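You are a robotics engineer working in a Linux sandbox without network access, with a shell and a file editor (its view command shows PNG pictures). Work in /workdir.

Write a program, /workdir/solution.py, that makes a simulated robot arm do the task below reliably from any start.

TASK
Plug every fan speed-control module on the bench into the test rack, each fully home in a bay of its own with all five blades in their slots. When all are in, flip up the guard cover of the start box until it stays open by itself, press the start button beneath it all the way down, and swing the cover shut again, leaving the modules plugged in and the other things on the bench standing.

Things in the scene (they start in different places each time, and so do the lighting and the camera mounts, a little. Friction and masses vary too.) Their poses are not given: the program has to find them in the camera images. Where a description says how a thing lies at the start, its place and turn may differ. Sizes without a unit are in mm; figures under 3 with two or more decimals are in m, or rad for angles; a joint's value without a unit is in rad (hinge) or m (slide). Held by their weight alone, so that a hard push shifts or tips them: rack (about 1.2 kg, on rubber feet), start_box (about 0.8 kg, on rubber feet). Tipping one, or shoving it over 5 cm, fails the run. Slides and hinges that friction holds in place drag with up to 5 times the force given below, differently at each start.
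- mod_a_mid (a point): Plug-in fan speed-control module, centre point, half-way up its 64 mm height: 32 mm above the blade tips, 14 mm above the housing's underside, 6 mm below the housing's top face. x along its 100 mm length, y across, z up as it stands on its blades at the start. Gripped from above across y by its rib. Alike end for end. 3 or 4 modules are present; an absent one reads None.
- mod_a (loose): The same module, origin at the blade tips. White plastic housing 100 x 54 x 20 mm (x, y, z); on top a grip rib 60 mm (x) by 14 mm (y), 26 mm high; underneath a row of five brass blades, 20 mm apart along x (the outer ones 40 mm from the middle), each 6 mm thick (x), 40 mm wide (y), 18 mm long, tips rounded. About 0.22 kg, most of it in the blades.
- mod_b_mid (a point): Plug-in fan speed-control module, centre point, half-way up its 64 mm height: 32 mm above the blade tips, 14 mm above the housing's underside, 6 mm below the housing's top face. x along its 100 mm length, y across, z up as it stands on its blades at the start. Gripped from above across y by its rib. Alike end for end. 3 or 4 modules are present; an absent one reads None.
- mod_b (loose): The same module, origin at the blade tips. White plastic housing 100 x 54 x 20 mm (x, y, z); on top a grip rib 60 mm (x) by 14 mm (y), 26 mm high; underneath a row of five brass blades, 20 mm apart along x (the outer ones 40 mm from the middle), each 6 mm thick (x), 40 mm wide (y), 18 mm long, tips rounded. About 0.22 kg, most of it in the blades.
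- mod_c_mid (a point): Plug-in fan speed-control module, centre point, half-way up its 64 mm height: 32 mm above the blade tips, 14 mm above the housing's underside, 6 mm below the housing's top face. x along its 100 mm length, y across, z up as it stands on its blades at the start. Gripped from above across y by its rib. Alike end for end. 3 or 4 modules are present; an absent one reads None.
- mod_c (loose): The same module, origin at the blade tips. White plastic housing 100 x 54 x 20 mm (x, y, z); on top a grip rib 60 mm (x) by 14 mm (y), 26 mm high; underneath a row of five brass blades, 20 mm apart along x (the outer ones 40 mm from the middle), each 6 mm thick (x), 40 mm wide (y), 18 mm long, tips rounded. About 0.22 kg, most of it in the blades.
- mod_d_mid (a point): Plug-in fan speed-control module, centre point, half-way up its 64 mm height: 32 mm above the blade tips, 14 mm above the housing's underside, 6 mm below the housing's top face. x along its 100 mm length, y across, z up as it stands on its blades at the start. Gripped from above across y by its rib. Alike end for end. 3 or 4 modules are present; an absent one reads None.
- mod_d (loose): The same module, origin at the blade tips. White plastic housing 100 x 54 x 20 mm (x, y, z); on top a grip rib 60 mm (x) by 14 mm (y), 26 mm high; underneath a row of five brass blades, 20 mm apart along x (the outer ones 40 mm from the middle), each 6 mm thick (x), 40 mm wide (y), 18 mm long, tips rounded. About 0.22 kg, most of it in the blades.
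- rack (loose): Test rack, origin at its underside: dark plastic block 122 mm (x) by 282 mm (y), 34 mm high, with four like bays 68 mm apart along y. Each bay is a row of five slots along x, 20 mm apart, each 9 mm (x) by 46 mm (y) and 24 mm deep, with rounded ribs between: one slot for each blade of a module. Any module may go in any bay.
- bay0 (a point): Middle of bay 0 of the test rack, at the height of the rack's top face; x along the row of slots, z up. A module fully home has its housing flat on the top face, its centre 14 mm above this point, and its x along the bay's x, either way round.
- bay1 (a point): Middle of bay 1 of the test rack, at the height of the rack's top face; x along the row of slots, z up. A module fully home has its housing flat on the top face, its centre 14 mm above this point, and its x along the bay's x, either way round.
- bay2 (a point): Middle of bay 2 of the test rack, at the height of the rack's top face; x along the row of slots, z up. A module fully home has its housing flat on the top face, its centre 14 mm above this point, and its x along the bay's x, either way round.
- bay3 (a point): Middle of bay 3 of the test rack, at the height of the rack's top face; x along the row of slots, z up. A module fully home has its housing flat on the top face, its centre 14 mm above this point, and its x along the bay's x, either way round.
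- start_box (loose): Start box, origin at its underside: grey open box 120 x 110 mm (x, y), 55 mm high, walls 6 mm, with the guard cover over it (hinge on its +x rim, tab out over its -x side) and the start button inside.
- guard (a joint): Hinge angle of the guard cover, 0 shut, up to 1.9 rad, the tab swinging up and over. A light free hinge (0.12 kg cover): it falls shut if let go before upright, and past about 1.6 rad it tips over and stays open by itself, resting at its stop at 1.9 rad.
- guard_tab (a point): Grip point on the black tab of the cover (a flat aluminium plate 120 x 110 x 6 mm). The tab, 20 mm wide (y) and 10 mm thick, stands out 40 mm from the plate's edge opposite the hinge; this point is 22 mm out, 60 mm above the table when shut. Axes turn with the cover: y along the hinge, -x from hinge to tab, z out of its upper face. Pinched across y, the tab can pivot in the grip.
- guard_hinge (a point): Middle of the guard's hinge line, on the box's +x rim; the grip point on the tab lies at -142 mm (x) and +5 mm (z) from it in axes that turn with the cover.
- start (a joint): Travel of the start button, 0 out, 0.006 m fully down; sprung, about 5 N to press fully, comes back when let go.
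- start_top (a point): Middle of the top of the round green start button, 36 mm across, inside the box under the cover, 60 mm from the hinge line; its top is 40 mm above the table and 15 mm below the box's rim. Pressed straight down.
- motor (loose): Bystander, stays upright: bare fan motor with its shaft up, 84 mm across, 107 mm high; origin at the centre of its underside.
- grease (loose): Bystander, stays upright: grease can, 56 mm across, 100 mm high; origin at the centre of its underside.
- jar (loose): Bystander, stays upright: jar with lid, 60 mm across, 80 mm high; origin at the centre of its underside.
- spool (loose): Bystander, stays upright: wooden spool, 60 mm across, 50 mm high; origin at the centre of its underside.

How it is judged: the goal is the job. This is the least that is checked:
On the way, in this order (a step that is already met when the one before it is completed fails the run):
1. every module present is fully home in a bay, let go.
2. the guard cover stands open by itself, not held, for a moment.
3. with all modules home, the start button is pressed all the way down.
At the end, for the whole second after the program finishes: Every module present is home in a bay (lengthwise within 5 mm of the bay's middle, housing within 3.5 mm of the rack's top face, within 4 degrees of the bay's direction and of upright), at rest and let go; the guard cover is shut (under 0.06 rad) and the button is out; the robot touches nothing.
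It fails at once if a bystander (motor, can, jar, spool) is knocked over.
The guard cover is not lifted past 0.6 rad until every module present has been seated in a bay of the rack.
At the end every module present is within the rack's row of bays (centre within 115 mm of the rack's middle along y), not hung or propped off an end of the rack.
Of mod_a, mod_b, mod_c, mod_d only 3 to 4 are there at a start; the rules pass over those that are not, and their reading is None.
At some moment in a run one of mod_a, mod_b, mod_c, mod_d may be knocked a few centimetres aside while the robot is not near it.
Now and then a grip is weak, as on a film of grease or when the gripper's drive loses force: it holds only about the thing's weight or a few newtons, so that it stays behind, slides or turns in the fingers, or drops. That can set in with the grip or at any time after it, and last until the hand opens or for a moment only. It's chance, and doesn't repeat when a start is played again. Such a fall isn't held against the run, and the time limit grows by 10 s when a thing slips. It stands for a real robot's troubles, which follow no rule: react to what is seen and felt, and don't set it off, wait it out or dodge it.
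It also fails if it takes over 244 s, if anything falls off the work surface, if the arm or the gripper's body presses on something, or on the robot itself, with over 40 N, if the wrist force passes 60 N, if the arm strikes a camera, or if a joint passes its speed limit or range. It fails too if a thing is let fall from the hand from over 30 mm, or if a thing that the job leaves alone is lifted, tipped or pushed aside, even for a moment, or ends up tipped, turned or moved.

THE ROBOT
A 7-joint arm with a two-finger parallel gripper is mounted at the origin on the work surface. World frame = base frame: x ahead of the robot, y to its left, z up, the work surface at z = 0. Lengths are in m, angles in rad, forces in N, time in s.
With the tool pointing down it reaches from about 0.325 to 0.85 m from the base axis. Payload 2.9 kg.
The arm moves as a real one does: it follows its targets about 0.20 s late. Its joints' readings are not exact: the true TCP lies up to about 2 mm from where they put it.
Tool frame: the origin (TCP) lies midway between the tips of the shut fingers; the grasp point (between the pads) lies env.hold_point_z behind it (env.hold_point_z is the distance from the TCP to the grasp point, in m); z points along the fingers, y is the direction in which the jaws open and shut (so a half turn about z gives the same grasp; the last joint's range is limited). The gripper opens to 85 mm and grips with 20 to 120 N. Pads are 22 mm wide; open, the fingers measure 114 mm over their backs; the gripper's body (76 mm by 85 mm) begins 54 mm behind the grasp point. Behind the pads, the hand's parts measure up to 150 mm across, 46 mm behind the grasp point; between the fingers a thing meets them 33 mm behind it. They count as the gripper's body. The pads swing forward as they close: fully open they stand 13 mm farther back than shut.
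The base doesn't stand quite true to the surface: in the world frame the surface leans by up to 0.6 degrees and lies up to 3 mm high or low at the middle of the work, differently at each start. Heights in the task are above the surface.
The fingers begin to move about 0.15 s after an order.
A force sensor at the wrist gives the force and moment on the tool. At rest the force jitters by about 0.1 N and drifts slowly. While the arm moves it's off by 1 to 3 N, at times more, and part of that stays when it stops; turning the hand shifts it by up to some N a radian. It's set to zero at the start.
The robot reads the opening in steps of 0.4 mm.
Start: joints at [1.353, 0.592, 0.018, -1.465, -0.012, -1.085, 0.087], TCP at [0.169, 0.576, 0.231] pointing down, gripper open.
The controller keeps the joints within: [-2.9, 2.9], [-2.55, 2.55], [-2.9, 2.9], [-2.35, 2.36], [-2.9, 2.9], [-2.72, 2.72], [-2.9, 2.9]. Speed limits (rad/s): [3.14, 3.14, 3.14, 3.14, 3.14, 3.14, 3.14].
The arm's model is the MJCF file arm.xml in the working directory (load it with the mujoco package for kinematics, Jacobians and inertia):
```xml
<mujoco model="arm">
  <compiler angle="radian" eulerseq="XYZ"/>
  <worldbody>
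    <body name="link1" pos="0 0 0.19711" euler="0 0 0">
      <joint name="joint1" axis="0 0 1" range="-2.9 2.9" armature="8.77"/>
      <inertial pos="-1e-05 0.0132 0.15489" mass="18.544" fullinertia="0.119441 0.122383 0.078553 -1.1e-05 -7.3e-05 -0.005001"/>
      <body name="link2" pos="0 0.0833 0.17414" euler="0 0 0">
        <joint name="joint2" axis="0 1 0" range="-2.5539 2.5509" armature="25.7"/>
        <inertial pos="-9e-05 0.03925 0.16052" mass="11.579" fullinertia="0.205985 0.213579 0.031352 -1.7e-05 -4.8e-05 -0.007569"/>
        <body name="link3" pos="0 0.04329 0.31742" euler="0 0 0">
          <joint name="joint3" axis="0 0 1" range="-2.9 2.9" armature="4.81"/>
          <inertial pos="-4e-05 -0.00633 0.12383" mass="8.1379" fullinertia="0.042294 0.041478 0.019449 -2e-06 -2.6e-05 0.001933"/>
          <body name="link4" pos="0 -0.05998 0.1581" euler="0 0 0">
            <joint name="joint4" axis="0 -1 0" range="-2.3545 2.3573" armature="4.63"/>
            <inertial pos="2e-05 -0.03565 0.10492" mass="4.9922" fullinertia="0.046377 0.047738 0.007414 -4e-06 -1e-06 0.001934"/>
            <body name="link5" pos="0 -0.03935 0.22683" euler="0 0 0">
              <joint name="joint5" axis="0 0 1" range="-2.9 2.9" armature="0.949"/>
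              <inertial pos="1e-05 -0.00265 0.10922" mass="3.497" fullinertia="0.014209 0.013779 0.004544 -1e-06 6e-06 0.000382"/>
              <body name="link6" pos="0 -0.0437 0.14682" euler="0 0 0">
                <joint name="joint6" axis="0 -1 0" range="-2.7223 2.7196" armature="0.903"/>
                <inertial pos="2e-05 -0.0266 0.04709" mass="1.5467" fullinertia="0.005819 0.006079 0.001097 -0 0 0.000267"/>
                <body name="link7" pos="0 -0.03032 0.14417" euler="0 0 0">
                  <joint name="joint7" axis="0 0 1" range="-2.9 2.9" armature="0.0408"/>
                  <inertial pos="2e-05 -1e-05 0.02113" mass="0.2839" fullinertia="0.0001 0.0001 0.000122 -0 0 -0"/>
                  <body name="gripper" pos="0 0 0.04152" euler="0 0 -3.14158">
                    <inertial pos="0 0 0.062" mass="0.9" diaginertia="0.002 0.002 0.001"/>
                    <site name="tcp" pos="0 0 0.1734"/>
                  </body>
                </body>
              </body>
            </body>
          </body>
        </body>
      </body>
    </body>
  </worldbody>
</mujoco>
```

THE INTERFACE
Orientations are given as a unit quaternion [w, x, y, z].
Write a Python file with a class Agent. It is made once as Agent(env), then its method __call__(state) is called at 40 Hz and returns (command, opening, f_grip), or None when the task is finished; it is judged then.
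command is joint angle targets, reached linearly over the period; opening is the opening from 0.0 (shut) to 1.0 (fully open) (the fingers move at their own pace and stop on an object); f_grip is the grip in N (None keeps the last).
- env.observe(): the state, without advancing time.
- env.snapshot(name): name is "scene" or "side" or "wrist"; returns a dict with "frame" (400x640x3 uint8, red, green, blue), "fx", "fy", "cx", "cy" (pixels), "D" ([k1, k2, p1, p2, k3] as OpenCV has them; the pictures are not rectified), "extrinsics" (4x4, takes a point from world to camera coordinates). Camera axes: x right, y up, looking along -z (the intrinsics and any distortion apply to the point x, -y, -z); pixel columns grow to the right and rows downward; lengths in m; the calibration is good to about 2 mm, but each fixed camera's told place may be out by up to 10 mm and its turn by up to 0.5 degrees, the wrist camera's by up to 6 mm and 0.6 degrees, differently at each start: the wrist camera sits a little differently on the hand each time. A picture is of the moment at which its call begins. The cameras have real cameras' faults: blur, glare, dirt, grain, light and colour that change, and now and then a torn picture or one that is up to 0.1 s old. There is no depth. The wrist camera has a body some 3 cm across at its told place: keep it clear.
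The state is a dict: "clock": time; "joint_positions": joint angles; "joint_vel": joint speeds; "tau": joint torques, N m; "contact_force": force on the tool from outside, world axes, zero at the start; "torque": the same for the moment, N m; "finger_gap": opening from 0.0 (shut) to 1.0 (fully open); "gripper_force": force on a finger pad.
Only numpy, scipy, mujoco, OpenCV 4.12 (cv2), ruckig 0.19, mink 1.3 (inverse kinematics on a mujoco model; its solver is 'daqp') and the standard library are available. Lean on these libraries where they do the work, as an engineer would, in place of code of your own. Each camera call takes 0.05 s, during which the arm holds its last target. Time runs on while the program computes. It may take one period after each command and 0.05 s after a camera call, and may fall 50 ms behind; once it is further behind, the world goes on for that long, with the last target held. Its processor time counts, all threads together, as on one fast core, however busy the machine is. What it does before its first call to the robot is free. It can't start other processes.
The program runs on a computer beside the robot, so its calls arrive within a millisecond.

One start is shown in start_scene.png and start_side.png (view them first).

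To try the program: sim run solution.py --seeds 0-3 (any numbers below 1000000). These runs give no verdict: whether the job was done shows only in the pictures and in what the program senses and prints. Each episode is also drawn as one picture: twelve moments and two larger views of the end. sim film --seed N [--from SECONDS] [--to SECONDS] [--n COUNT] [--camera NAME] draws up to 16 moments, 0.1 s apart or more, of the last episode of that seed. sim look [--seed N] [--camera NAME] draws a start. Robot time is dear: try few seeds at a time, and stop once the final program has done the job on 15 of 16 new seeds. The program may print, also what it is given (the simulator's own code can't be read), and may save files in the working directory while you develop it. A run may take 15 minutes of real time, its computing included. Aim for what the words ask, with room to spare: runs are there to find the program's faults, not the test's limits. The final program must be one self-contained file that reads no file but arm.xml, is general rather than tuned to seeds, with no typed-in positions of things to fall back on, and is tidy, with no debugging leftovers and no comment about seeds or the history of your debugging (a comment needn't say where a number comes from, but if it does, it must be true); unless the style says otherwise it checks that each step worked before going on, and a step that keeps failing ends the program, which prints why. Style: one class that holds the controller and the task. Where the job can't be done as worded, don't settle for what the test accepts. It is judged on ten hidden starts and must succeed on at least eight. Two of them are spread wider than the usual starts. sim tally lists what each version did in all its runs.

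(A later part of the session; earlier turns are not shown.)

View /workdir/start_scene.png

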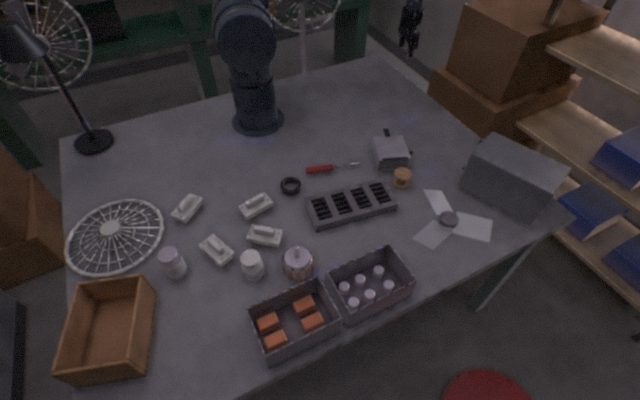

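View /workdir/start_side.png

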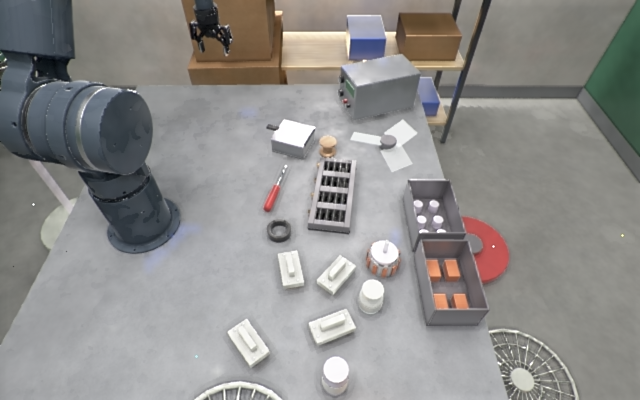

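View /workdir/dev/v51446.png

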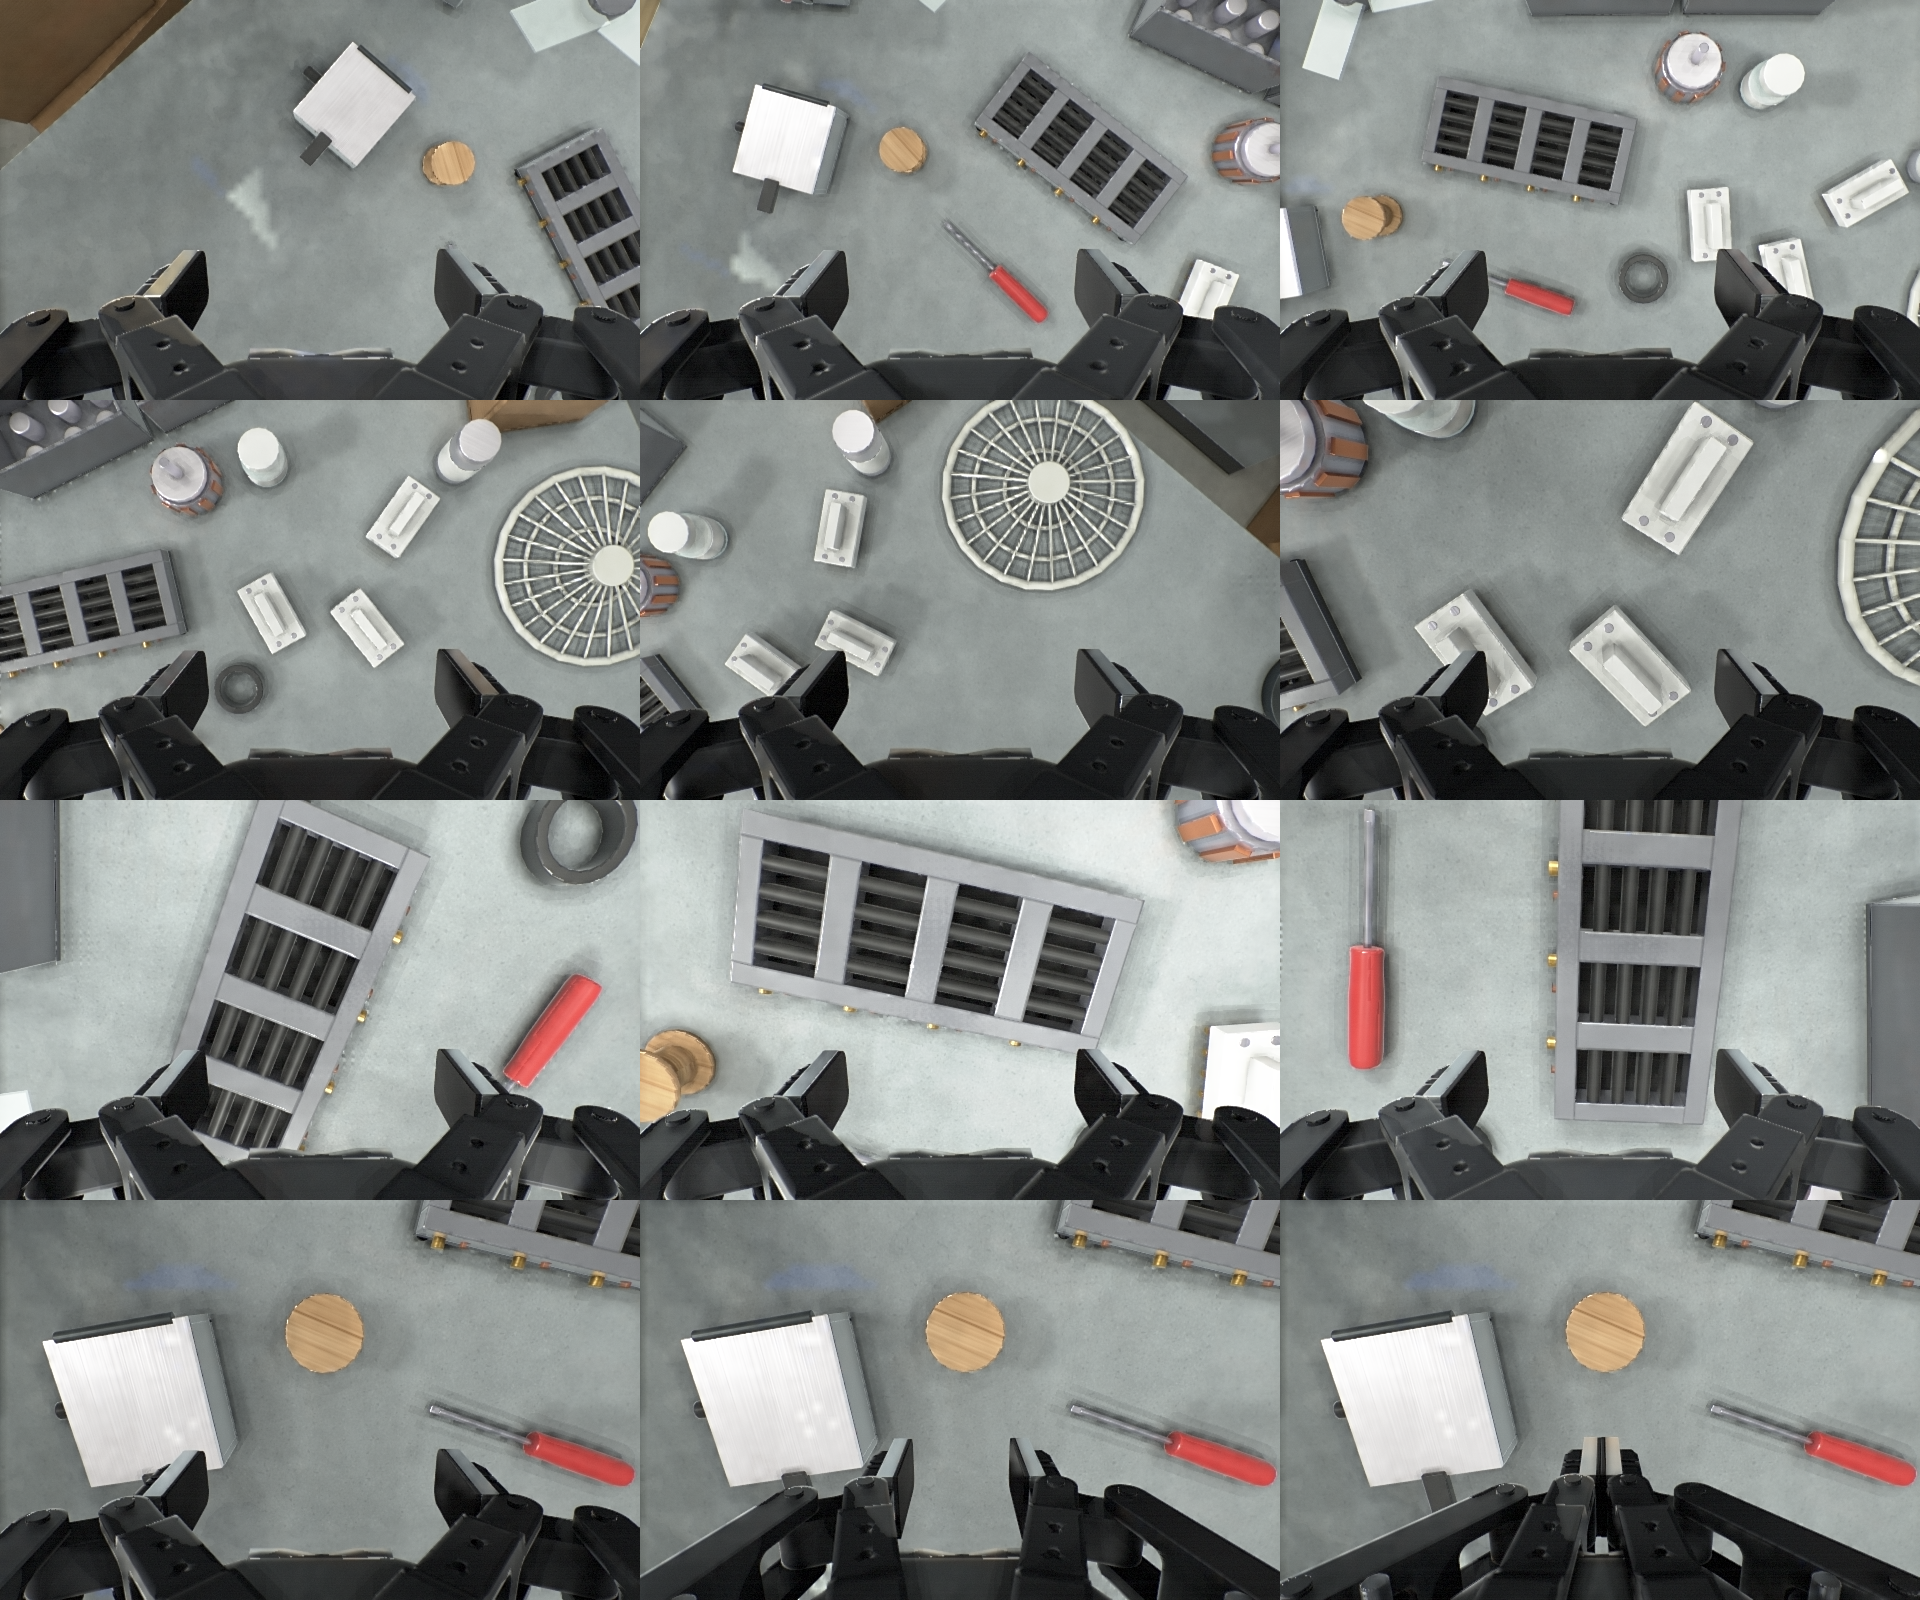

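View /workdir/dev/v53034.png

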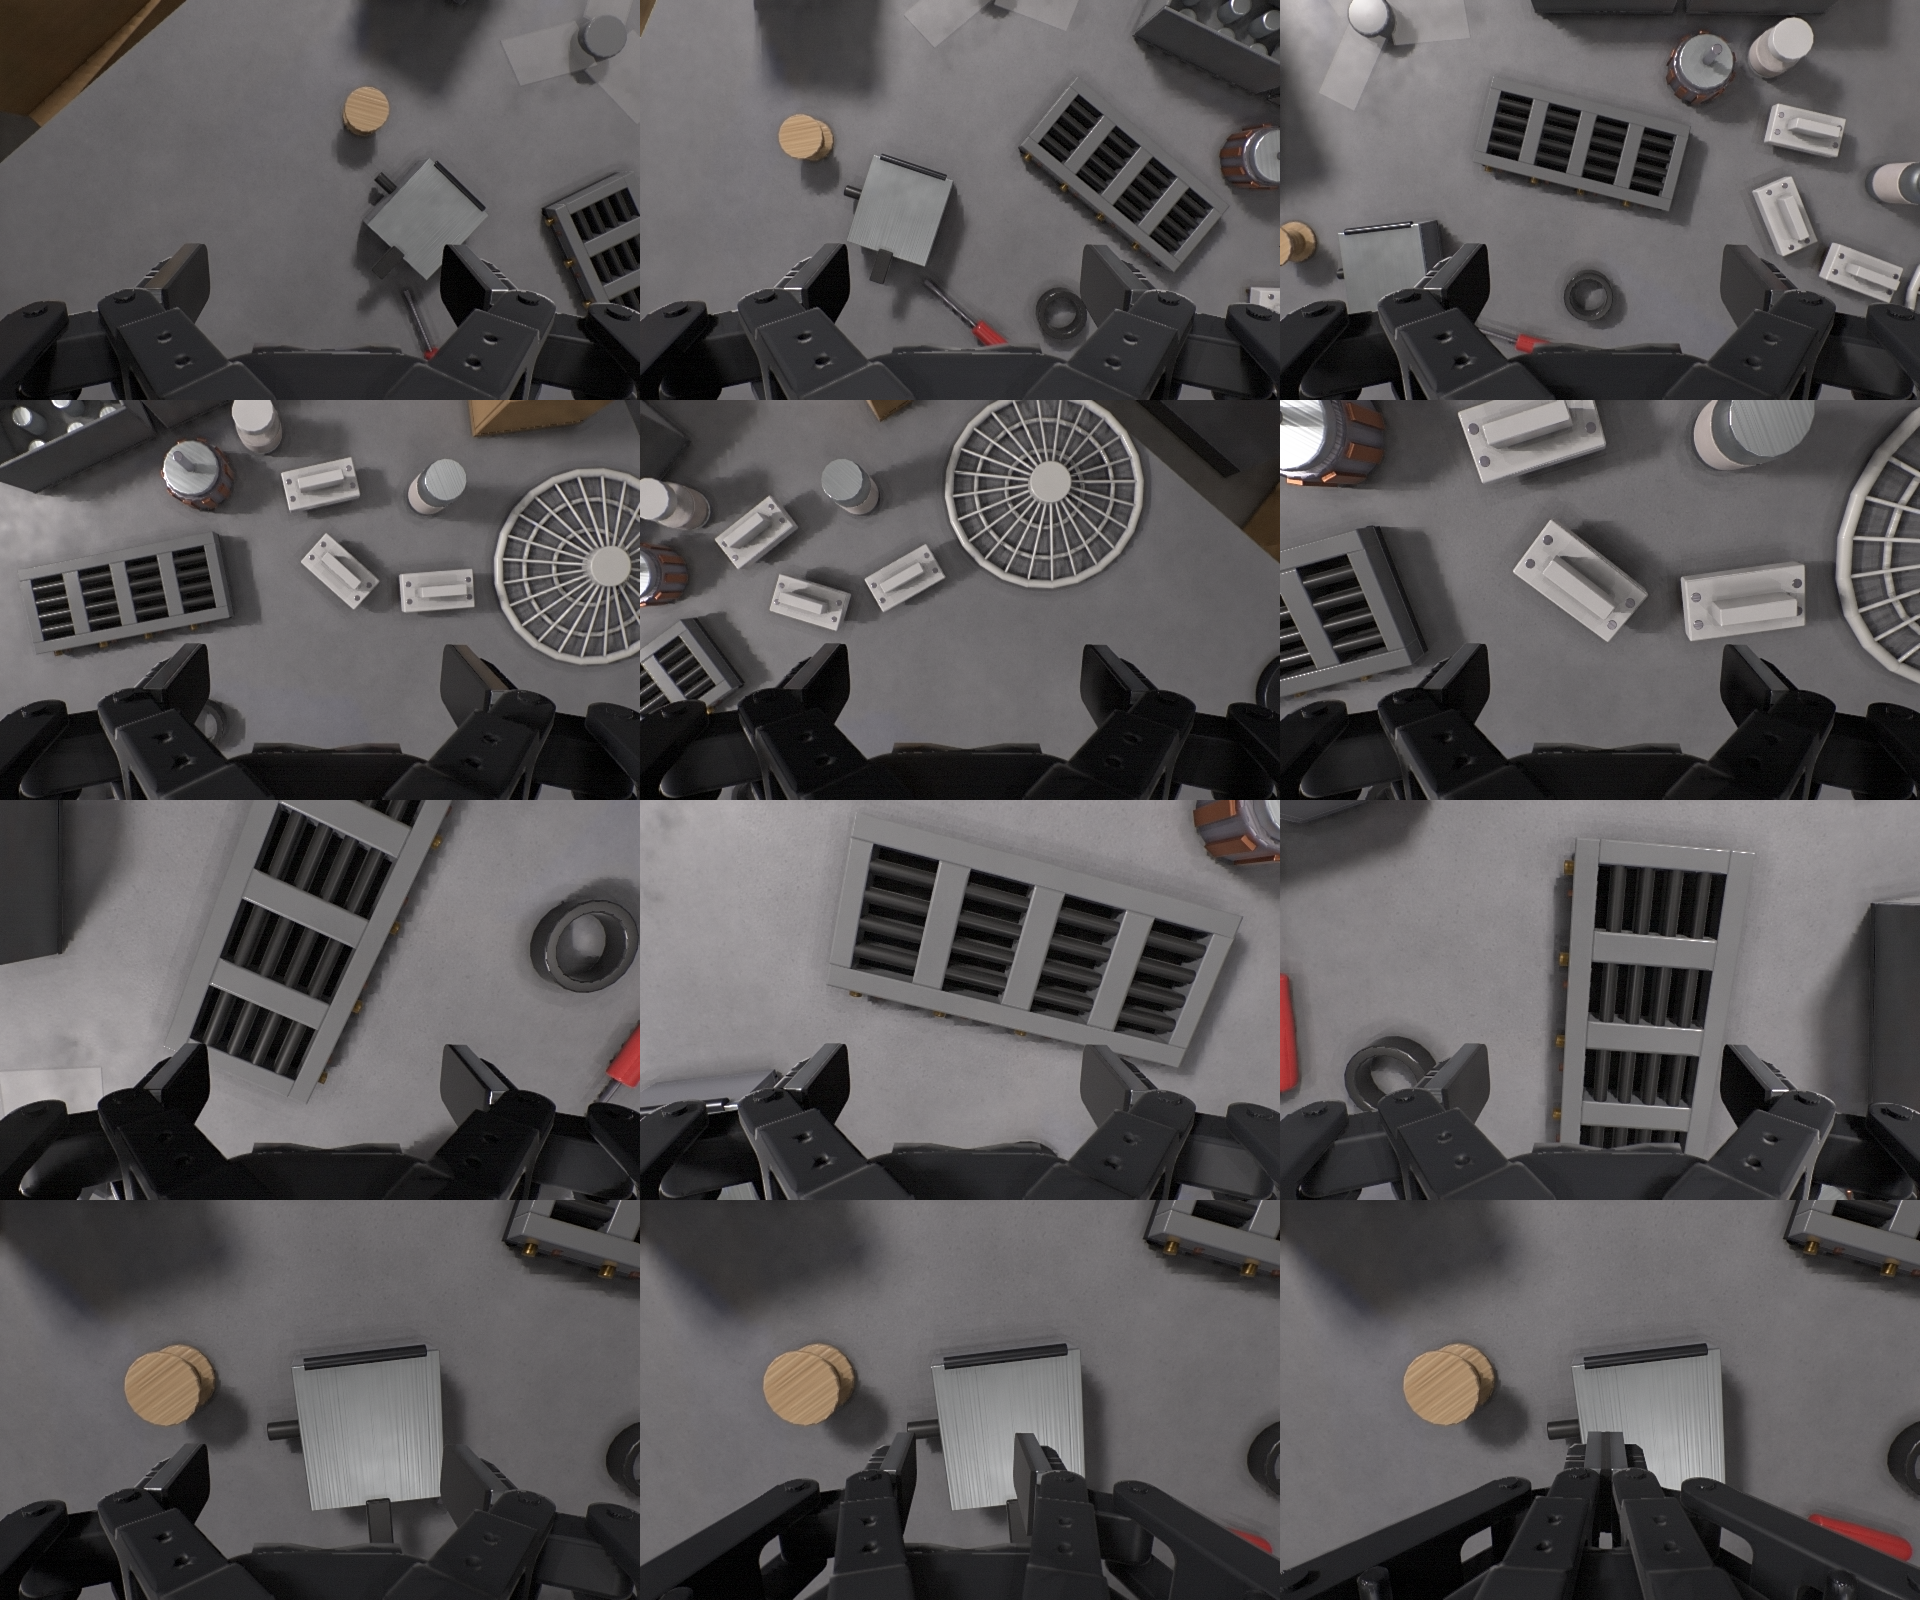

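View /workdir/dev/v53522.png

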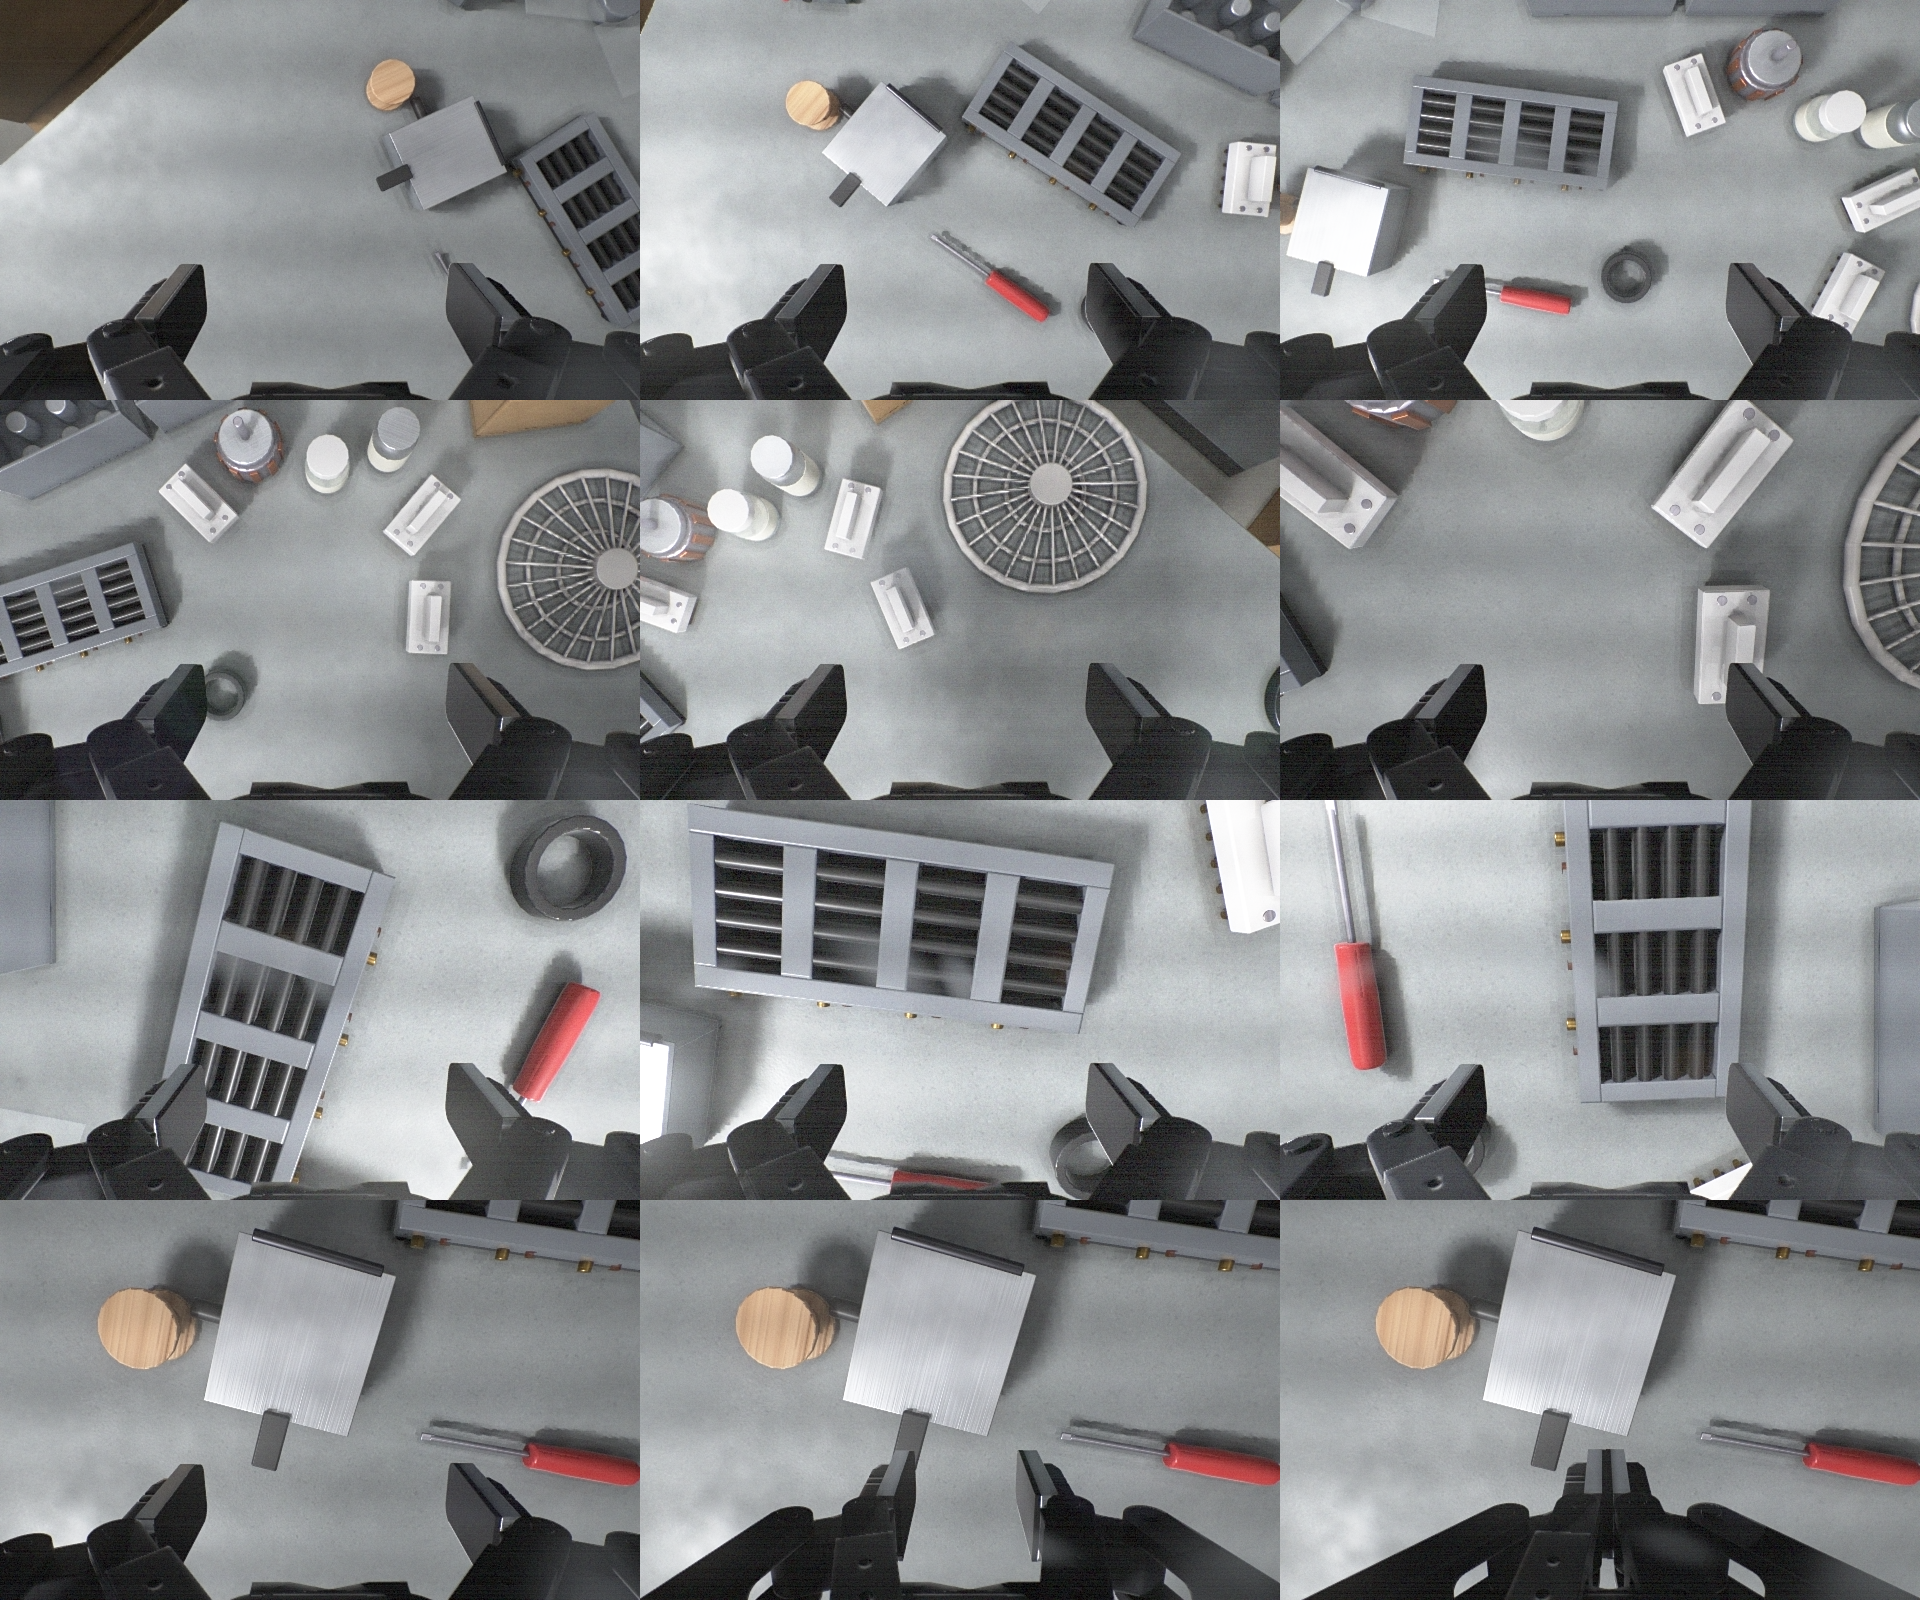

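```bash
cd /workdir; cat > dev/z.py <<'E'
import cv2,numpy as np,pickle
def rect(s,z,c,half,res=.0004):
    n=int(2*half/res);g=(np.arange(n)-n/2)*res
    X,Y=np.meshgrid(c[0]+g,c[1]-g);P=np.stack([X,Y,0*X+z,0*X+1],-1)@s['extrinsics'].T
    K=np.array([[s['fx'],0,s['cx']],[0,s['fy'],s['cy']],[0,0,1]]);im=cv2.undistort(s['frame'],K,s['D'])
    u=s['cx']+s['fx']*P[...,0]/-P[...,2];v=s['cy']+s['fy']*P[...,1]/P[...,2]
    return cv2.remap(im,u.astype('f4'),v.astype('f4'),cv2.INTER_CUBIC)[...,::-1]
def hit(s,u,v,z):
    W=np.linalg.inv(s['extrinsics']);d=W[:3,:3]@[(u-s['cx'])/s['fx'],-(v-s['cy'])/s['fy'],-1];p=W[:3,3]+d*(z-W[2,3])/d[2];print(p);return p
A,_=pickle.load(open('dev/d_51446.pkl','rb'));B,_=pickle.load(open('dev/d_53034.pkl','rb'));C,_=pickle.load(open('dev/d_53522.pkl','rb'))
f=lambda s,u,v,z:rect(s,z,hit(s,u,v,z),.1,.00033333)
cv2.imwrite('dev/z.png',np.vstack([np.hstack([f(A[9],290,125,.034),f(B[10],370,100,.034),f(C[11],295,150,.061)]),np.hstack([f(A[7],408,80,.038),f(B[7],300,180,.038),f(A[3],150,150,.061)])]))
E
python dev/z.py
```

View /workdir/dev/z.png

```text
[0.62530751 0.10242307 0.034     ]
[0.62246372 0.1364013  0.034     ]
[0.49794727 0.35007463 0.061     ]
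[ 0.53716675 -0.37213702  0.038     ]
[ 0.50937232 -0.26402674  0.038     ]
[0.44549409 0.45665663 0.061     ]
```

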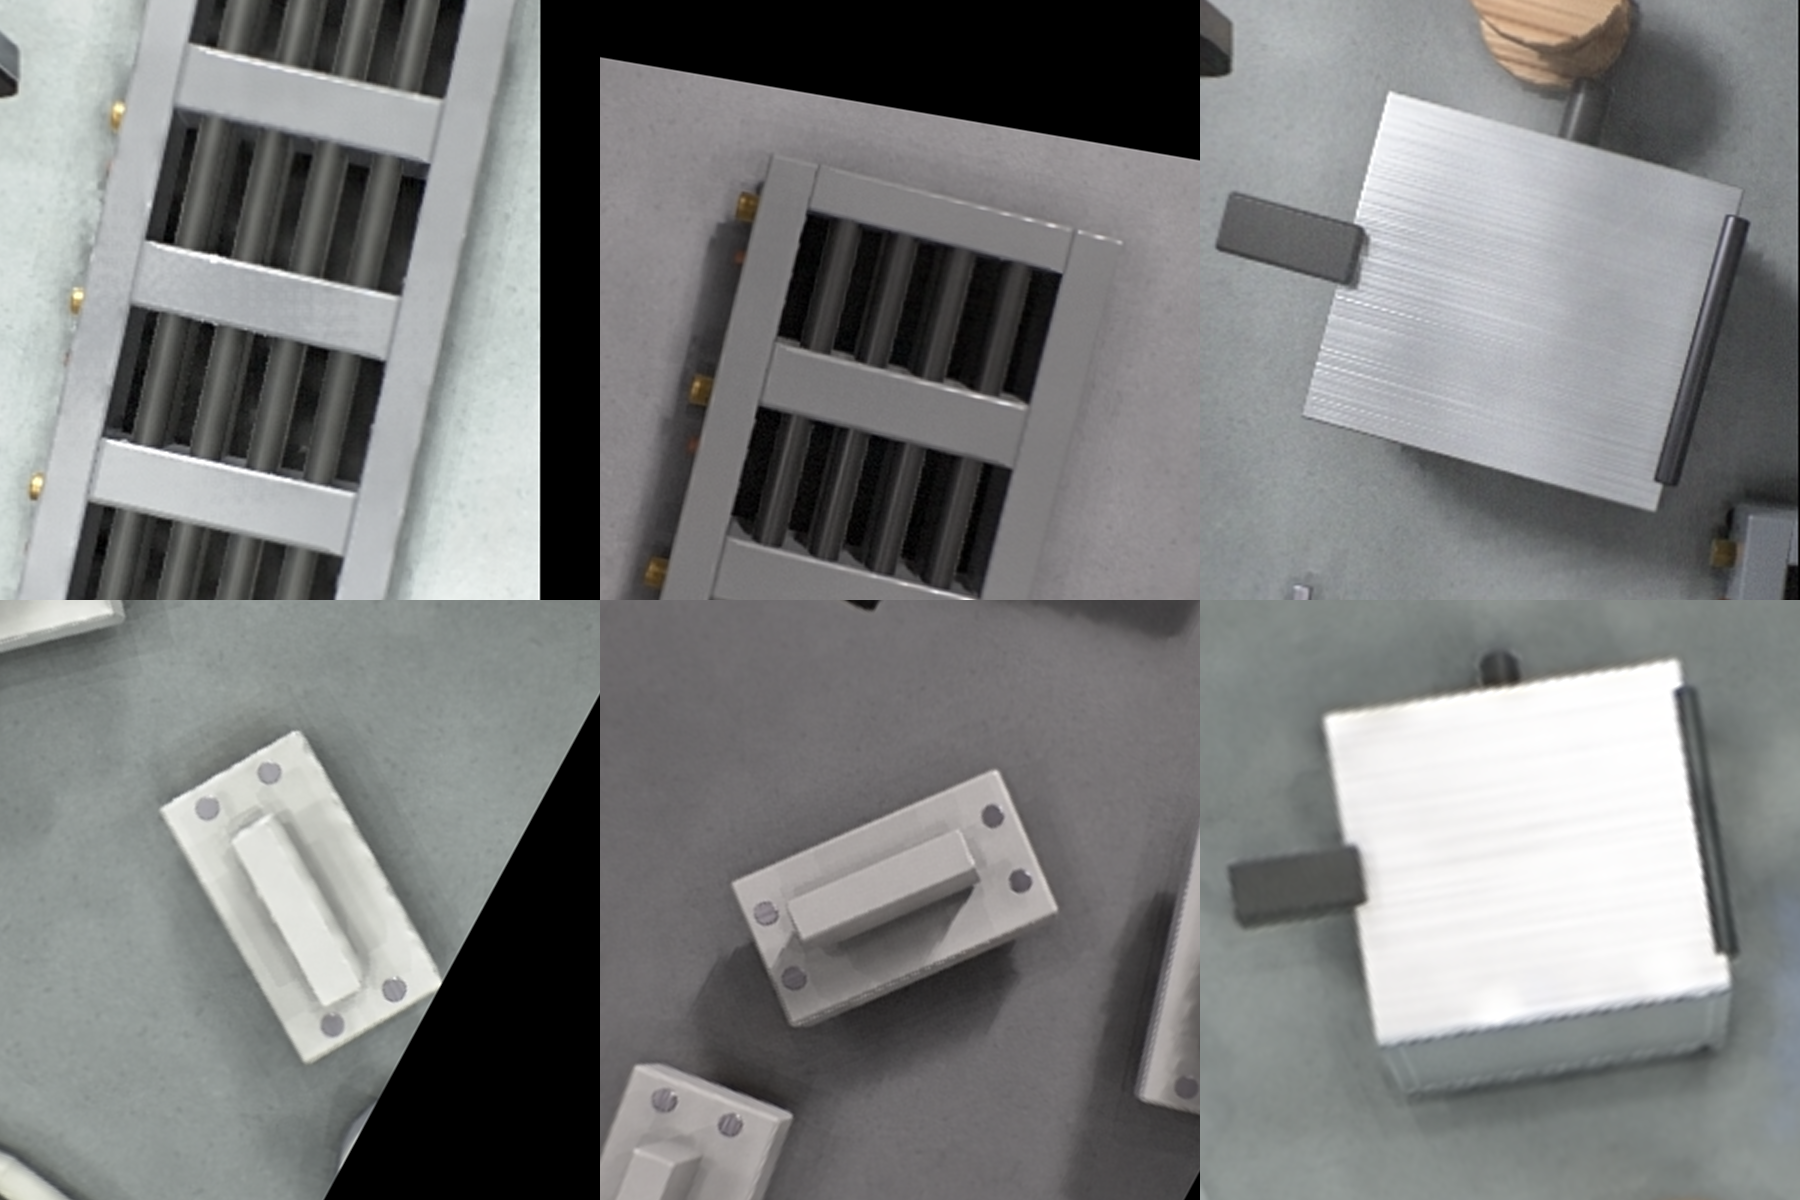

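```bash
cd /workdir; cat > dev/vis.py <<'E'
from types import SimpleNamespace
import cv2, numpy as np
from scipy.optimize import least_squares
from scipy.spatial.transform import Rotation
MM=1e-3
UP=np.array([0.,0,1])
BAY_Y=(np.arange(4)-1.5)*.068
def pose(p=(0,0,0),rotvec=(0,0,0)):
    T=np.eye(4);T[:3,:3]=cv2.Rodrigues(np.array(rotvec,float))[0];T[:3,3]=p;return T
def apply(T,P): return P@T[:3,:3].T+T[:3,3]
def yaw_of(T): return np.arctan2(T[1,0],T[0,0])
inv=np.linalg.inv
def rectangle(x0,x1,y0,y1,z,sign,sides='xXyY'):
    """Edges (axis, place, from, to, z, sign); sign is that of the brightness step along the axis"""
    e={'x':(0,x0,y0,y1,z,sign),'X':(0,x1,y0,y1,z,-sign),'y':(1,y0,x0,x1,z,sign),'Y':(1,y1,x0,x1,z,-sign)}
    return [e[k] for k in sides]
def shape(edges,spots=(),turn=np.pi,step=.004):
    rows=[]
    for axis,place,a,b,z,sign in edges:
        for s in np.linspace(a+.003,b-.003,max(int((b-a)/step),2)):
            rows.append((place,s,z,1,0,0,sign) if axis==0 else (s,place,z,0,1,0,sign))
    for x,y,z,r in spots:
        for a in np.arange(12)*np.pi/6:
            rows.append((x+r*np.cos(a),y+r*np.sin(a),z,np.cos(a),np.sin(a),0,1))
    rows=np.array(rows)
    return SimpleNamespace(edges=edges,spots=spots,turn=turn,points=rows[:,:3],normals=rows[:,3:6],signs=rows[:,6])
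RACK=shape([e for y in BAY_Y for e in rectangle(-.0445,.0445,y-.023,y+.023,0,-1)],step=.006)
MODULE=shape(rectangle(-.05,.05,-.027,.027,0,1),[(x,y,.0005,.004) for x in(-.041,.041) for y in(-.012,.012)])
BOX=shape(rectangle(-.1,-.056,-.01,.01,.004,-1)+rectangle(-.06,.054,-.055,.055,0,0,'yY')+[(0,-.06,-.055,-.012,0,0),(0,-.06,.012,.055,0,0),(0,.056,-.045,.045,0,-1)],turn=2*np.pi,step=.003)
def project(K,P): return P[:,:2]/P[:,2:]*K[[0,1],[0,1]]+K[:2,2]
def sample(im,uv): return cv2.remap(im,uv.astype(np.float32),None,cv2.INTER_LINEAR)
def mkview(s):
    K=np.array([[s['fx'],0,s['cx']],[0,s['fy'],s['cy']],[0,0,1]])
    rgb=cv2.undistort(s['frame'],K,s['D']);g=cv2.GaussianBlur(rgb.astype('f4').mean(2),(0,0),.7)
    m=np.zeros(g.shape,'f4');m[4:228,4:-4]=1;m[4:325,230:415]=1
    return SimpleNamespace(K=K,rgb=rgb,grey=g,clear=m,tcp=s['tcp'])
def search(v,mount,sh,z,count=1,res=.0025):
    C=v.tcp@mount
    ray=C[:3,:3]@[0,-.15,1];c=C[:3,3]+ray*(z-C[2,3])/ray[2]
    n=int(.75*(C[2,3]-z)/res);g=np.arange(-n,n+1)*res
    X,Y=np.meshgrid(c[0]+g,c[1]+g)
    uv=project(v.K,apply(inv(C),np.c_[X.ravel(),Y.ravel(),np.full(X.size,z)])).reshape(*X.shape,2)
    flat=cv2.GaussianBlur(sample(np.log(v.grey+20),uv),(0,0),.6);ok=cv2.erode(sample(v.clear,uv),np.ones((5,5)))>.99
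    gx,gy=(cv2.Sobel(flat,-1,1-k,k,scale=.25)*ok for k in(0,1))
    mag=np.hypot(gx,gy)+1e-6;strength=mag/(mag+.08)
    dark=np.clip((cv2.medianBlur(flat,5)-flat)/.08,0,1)*ok
    dark=cv2.dilate(dark,np.ones((3,3)))
    best=np.zeros_like(flat);ang=np.zeros_like(flat);size=flat.shape
    for a in np.arange(0,sh.turn-1e-6,np.radians(4)):
        M=cv2.getRotationMatrix2D((n,n),np.degrees(a),1);ca,sa=np.float32(np.cos(a)),np.float32(np.sin(a))
        cs=[(gx*ca+gy*sa)/mag,(gy*ca-gx*sa)/mag]
        G=[cv2.warpAffine(strength*k*k*k,M,size) for k in cs]
        tot=0;cache={}
        for axis,place,lo,hi,_,sign in sh.edges:
            L=int((hi-lo)/res)//2*2+1;key=axis,L,sign
            if key not in cache:
                r=cv2.blur(G[axis],(1,L) if axis==0 else (L,1));r=np.maximum(r*sign,0) if sign else abs(r)
                cache[key]=np.sqrt(r)
            d=(place,(lo+hi)/2) if axis else ((lo+hi)/2,place)
            tot=tot+np.roll(cache[key],[-round(k/res) for k in d],(0,1))
        if sh.spots:
            D=cv2.warpAffine(dark,M,size)
            for x,y,_,_ in sh.spots: tot=tot+.25*np.roll(D,(-round(y/res),-round(x/res)),(0,1))
        tot=cv2.warpAffine(tot/(len(sh.edges)+.25*len(sh.spots)),M,size,flags=cv2.WARP_INVERSE_MAP|cv2.INTER_LINEAR)
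        ang[tot>best]=a;best=np.maximum(best,tot)
    out=[]
    for _ in range(count):
        _,s,_,(j,i)=cv2.minMaxLoc(best);out.append((s*s,pose((X[i,j],Y[i,j],z),UP*ang[i,j])));cv2.circle(best,(j,i),int(.04/res),0,-1)
    return out
def edges(v,mount,sh,T,reach):
    C=inv(v.tcp@mount)@T
    P=apply(C,sh.points);uv=project(v.K,P)
    t=project(v.K,apply(C,sh.points+1e-4*np.cross(UP,sh.normals)))-uv;t/=np.linalg.norm(t,axis=1)[:,None]
    n=np.c_[-t[:,1],t[:,0]]
    px=max(reach*v.K[0,0]/P[:,2].mean(),2)
    s=np.arange(-round(2*px)-2,round(2*px)+3)*.5
    line=uv[:,None]+s[:,None]*n[:,None]
    vis=sample(v.clear,line).min(1)>.99
    prof=sum(sample(v.grey,line+k*t[:,None]) for k in(-1,0,1))/3
    d=prof[:,2:]-prof[:,:-2];s=s[1:-1]
    d=np.where(sh.signs[:,None]==0,abs(d),d*sh.signs[:,None])
    peak=(d[:,1:-1]>=d[:,:-2])&(d[:,1:-1]>d[:,2:])
    k=np.argmax(d[:,1:-1]*peak*np.exp(-.5*(s[1:-1]/px)**2),1)+1;i=np.arange(len(k))
    a,b,c=d[i,k-1],d[i,k],d[i,k+1]
    ok=vis&peak[i,k-1]&(b>2)
    off=s[k]+.25*(c-a)/np.maximum(2*b-a-c,1e-6)
    return SimpleNamespace(view=v,points=sh.points[ok],signs=sh.signs[ok],normal=n[ok],pixel=(uv+off[:,None]*n)[ok],weight=(b/(b+4))[ok],visible=vis.sum(),uv=uv[vis])
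def fit(views,mount,sh,T,slack,mslack=None,reaches=(.008,.004,.002)):
    sig=np.r_[slack,np.zeros(6) if mslack is None else mslack,.3];free=sig>0
    def unpack(u):
        x=np.zeros(13);x[free]=u*sig[free]
        return T@pose(x[:3],x[3:6]),mount@pose(x[6:9],x[9:12]),x[12]
    def errors(u):
        A,M,b=unpack(u)
        return np.concatenate([((project(e.view.K,apply(inv(e.view.tcp@M)@A,e.points))-e.pixel)*e.normal).sum(1)+b*e.signs for e in E])
    u=np.zeros(free.sum())
    for reach in reaches:
        A,M,_=unpack(u);E=[edges(v,M,sh,A,reach) for v in views];w=np.concatenate([e.weight for e in E]);sc=reach*250
        def res(u):
            r=errors(u);return np.r_[w*np.sign(r)*sc*np.sqrt(np.log1p((r/sc)**2)),u]
        u=least_squares(res,u,method='lm',ftol=1e-3).x
    A,M,b=unpack(u);r=errors(u)
    return SimpleNamespace(T=A,mount=M,bias=b,match=(abs(r)<1).sum()/max(sum(e.visible for e in E),1),rms=np.median(abs(r)),E=E)
def draw(e,S=2):
    im=cv2.resize(e.view.rgb[...,::-1],None,fx=S,fy=S)
    for p in e.uv: cv2.circle(im,tuple(int(k) for k in (p+.5)*S),1,(0,0,255),-1)
    for p in e.pixel: cv2.circle(im,tuple(int(k) for k in (p+.5)*S),1,(0,255,0),-1)
    return im
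E
cat > dev/t.py <<'E'
import sys;sys.path.insert(0,'dev')
from vis import *
import pickle,time
cv2.setNumThreads(1)
np.set_printoptions(precision=2,suppress=True,linewidth=150)
fmt=lambda T:(T[:3,3]*1e3,np.degrees(Rotation.from_matrix(T[:3,:3]).as_euler('xyz')))
for k in (51446,53034,53522):
    S,_=pickle.load(open(f'dev/d_{k}.pkl','rb'));S=S[2:];V=[mkview(s) for s in S]
    M=inv(S[0]['tcp'])@inv(S[0]['extrinsics'])@np.diag([1,-1,-1,1])
    t=time.time();s,T=search(V[2],M,RACK,.034)[0];print(k,s,time.time()-t)
    for idx in([1,2,3,6,7,8],[6,7,8],[1,2,3,7]):
        t=time.time();f=fit([V[i] for i in idx],M,RACK,T,[.02,.02,.004,.01,.01,.1],[.004]*3+[.007]*3,(.012,.008,.004,.002));print(*fmt(f.T),*fmt(inv(M)@f.mount),np.array([f.bias,f.match,f.rms,time.time()-t]))
        if len(idx)==6:F=f
    for i in [1,2,3,6,7,8]:
        f=fit([V[i]],F.mount,RACK,F.T,[.02,.02,.004,0,0,.1]);print('   ',*fmt(inv(F.T)@f.T),f.match)
    for v in V[:5]:
        for nm,sh,z,c in(('rack',RACK,.034,1),('box',BOX,.061,2),('mod',MODULE,.038,5)):
            t=time.time();R=search(v,F.mount,sh,z,c);t=time.time()-t
            print(nm,'%.2f'%t,*['| %.2f %.2f %d %d'%(s,fit([v],F.mount,sh,T,[.02,.02,.003,0,0,.1],reaches=(.004,.002)).match,*(T[:2,3]*1e3)) for s,T in R])
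E
python dev/t.py
```

```text
51446 0.7774649613418347 0.2592182159423828
[612.67 101.5   34.59] [  0.03  -0.25 167.06] [ 0.43  1.51 -3.88] [-0.1   0.08  0.58] [-0.04  0.97  0.14  0.1 ]
[612.44 101.78  32.21] [ -0.07  -0.11 167.59] [ 0.11  1.88 -1.31] [0.1  0.16 0.05] [-0.05  0.95  0.12  0.06]
[611.05 104.73  33.11] [  0.05  -0.19 167.37] [-2.65  2.75 -2.01] [-0.06  0.1   0.26] [-0.07  0.98  0.11  0.06]
    [ 0.48 -0.43  0.97] [0.   0.   0.08] 1.0
    [-0.06  0.06  0.03] [ 0.    0.   -0.01] 0.9940476190476191
    [0.12 0.54 0.56] [0.   0.   0.01] 1.0
    [-0.01  0.07  0.45] [ 0.    0.   -0.01] 0.9291338582677166
    [ 0.01 -0.03 -0.07] [ 0.    0.   -0.03] 0.9451219512195121
    [-0.03 -0.01  0.3 ] [0.   0.   0.01] 0.9861111111111112
rack 0.25 | 0.18 0.54 643 234
box 0.49 | 0.67 0.98 454 472 | 0.28 0.45 569 145
mod 0.28 | 0.34 0.52 598 204 | 0.26 0.44 638 194 | 0.19 0.40 606 157 | 0.19 0.31 446 442 | 0.19 0.30 493 472
rack 0.26 | 0.75 1.00 613 101
box 0.52 | 0.72 0.94 455 472 | 0.37 0.58 593 95
mod 0.29 | 0.28 0.40 585 138 | 0.26 0.38 570 71 | 0.26 0.44 635 71 | 0.25 0.39 597 196 | 0.21 0.41 625 128
rack 0.25 | 0.78 0.99 612 102
box 0.48 | 0.40 0.55 591 82 | 0.39 0.58 629 140
mod 0.30 | 0.34 0.85 534 -369 | 0.34 0.51 589 147 | 0.33 0.40 621 10 | 0.32 0.83 494 -149 | 0.32 0.35 636 67
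rack 0.25 | 0.30 0.55 619 28
box 0.52 | 0.28 0.35 416 -615 | 0.27 0.34 541 -487
mod 0.30 | 0.80 0.95 494 -151 | 0.76 0.93 419 -261 | 0.75 0.80 534 -373 | 0.37 0.45 444 -588 | 0.37 0.49 649 121
rack 0.27 | 0.15 0.35 303 -592
box 0.56 | 0.26 0.33 461 -445 | 0.24 0.27 186 -688
mod 0.34 | 0.77 0.92 535 -372 | 0.36 0.40 288 -532 | 0.35 0.37 413 -532 | 0.35 0.73 418 -264 | 0.31 0.36 353 -504
53034 0.7203439751734209 0.30295872688293457
[602.47  30.64  31.82] [ -0.59  -0.19 166.02] [-1.26  3.48 -1.35] [-0.3   0.06 -0.06] [-0.03  0.98  0.14  0.15]
[602.38  30.63  31.97] [ -0.6   -0.16 165.9 ] [-1.55  3.7  -1.13] [-0.26  0.11  0.06] [-0.05  0.97  0.12  0.09]
[601.5   29.7   32.49] [ -0.57  -0.19 165.96] [-0.28  4.63 -1.56] [-0.28  0.05  0.02] [-0.07  1.    0.1   0.1 ]
    [ 0.44 -0.51  0.92] [0.  0.  0.1] 1.0
    [0.14 0.07 0.35] [0.   0.   0.03] 1.0
    [-0.03  0.31  0.25] [0.   0.   0.03] 1.0
    [-0.02  0.02  0.42] [ 0.    0.   -0.01] 0.9421487603305785
    [-0.01 -0.04  0.19] [-0.  0. -0.] 0.9935897435897436
    [-0.01 -0.07  0.26] [-0.    0.   -0.03] 0.9572649572649573
rack 0.38 | 0.10 0.12 443 328
box 0.59 | 0.36 0.93 427 293 | 0.26 0.21 469 403
mod 0.36 | 0.19 0.14 481 470 | 0.19 0.36 611 150 | 0.17 0.33 458 300 | 0.17 0.15 471 393 | 0.16 0.19 698 358
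rack 0.30 | 0.58 1.00 603 32
box 0.60 | 0.38 0.95 428 293 | 0.34 0.56 593 93
mod 0.35 | 0.34 0.48 575 69 | 0.30 0.46 590 129 | 0.24 0.42 567 29 | 0.24 0.37 625 0 | 0.23 0.39 615 59
rack 0.29 | 0.72 1.00 602 30
box 0.60 | 0.41 0.48 585 15 | 0.39 0.44 600 77
mod 0.30 | 0.73 0.92 622 -279 | 0.37 0.52 580 77 | 0.36 0.52 550 -47 | 0.35 0.49 565 12 | 0.34 0.27 732 -237
rack 0.27 | 0.51 1.00 601 30
box 0.54 | 0.34 0.30 434 -398 | 0.33 0.29 671 -68
mod 0.31 | 0.80 0.95 621 -284 | 0.80 0.79 421 -369 | 0.79 0.91 501 -256 | 0.41 0.21 636 128 | 0.32 0.33 403 -511
rack 0.29 | 0.15 0.21 565 -297
box 0.54 | 0.34 0.34 418 -420 | 0.28 0.23 188 -683
mod 0.30 | 0.81 0.94 419 -372 | 0.79 0.88 619 -287 | 0.67 0.86 499 -262 | 0.35 0.40 402 -419 | 0.33 0.38 329 -507
53522 0.6944866319281715 0.294722318649292
[625.73 126.02  36.45] [ -0.25  -0.5  172.08] [-1.65 -0.84  2.19] [0.06 0.18 0.48] [0.09 0.97 0.18 0.11]
[625.41 126.32  36.51] [ -0.26  -0.34 172.47] [-1.77 -0.59  2.42] [0.11 0.21 0.08] [0.12 0.94 0.19 0.08]
[624.1  126.73  36.36] [ -0.15  -0.5  172.16] [-2.18  0.77  3.03] [0.1  0.16 0.38] [0.02 0.97 0.13 0.08]
    [ 0.44 -0.3   0.6 ] [0.   0.   0.04] 1.0
    [0.01 0.09 0.28] [0.   0.   0.01] 1.0
    [-0.03  0.06 -0.51] [-0.    0.    0.08] 1.0
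    [-0.01  0.06  0.29] [-0.    0.    0.03] 0.9814814814814815
    [-0.02  0.02  0.19] [-0.    0.   -0.04] 0.8928571428571429
    [-0.05 -0.02  0.27] [-0.  0. -0.] 0.9487179487179487
rack 0.27 | 0.21 0.52 644 260
box 0.49 | 0.63 0.99 507 348 | 0.32 0.33 610 320
mod 0.30 | 0.30 0.46 601 217 | 0.26 0.46 666 215 | 0.24 0.24 644 175 | 0.17 0.29 516 315 | 0.16 0.22 559 225
rack 0.28 | 0.79 1.00 625 126
box 0.53 | 0.66 0.97 507 350 | 0.37 0.37 655 175
mod 0.32 | 0.33 0.48 594 158 | 0.32 0.47 659 148 | 0.31 0.45 652 96 | 0.30 0.52 642 36 | 0.30 0.55 672 -118
rack 0.28 | 0.73 1.00 625 126
box 0.56 | 0.33 0.42 609 103 | 0.32 0.40 592 143
mod 0.34 | 0.76 0.66 674 -126 | 0.34 0.53 644 31 | 0.32 0.48 652 93 | 0.32 0.40 727 -203 | 0.32 0.48 662 163
rack 0.29 | 0.25 0.48 655 53
box 0.63 | 0.29 0.28 702 22 | 0.26 0.31 699 -90
mod 0.39 | 0.74 0.90 674 -126 | 0.70 0.78 529 -396 | 0.33 0.33 642 33 | 0.32 0.31 442 -568 | 0.32 0.75 399 -346
rack 0.31 | 0.16 0.39 303 -594
box 0.60 | 0.24 0.33 491 -474 | 0.22 0.31 524 -499
mod 0.35 | 0.66 0.78 398 -346 | 0.63 0.92 530 -396 | 0.35 0.39 328 -508 | 0.34 0.43 373 -508 | 0.34 0.44 275 -551
```

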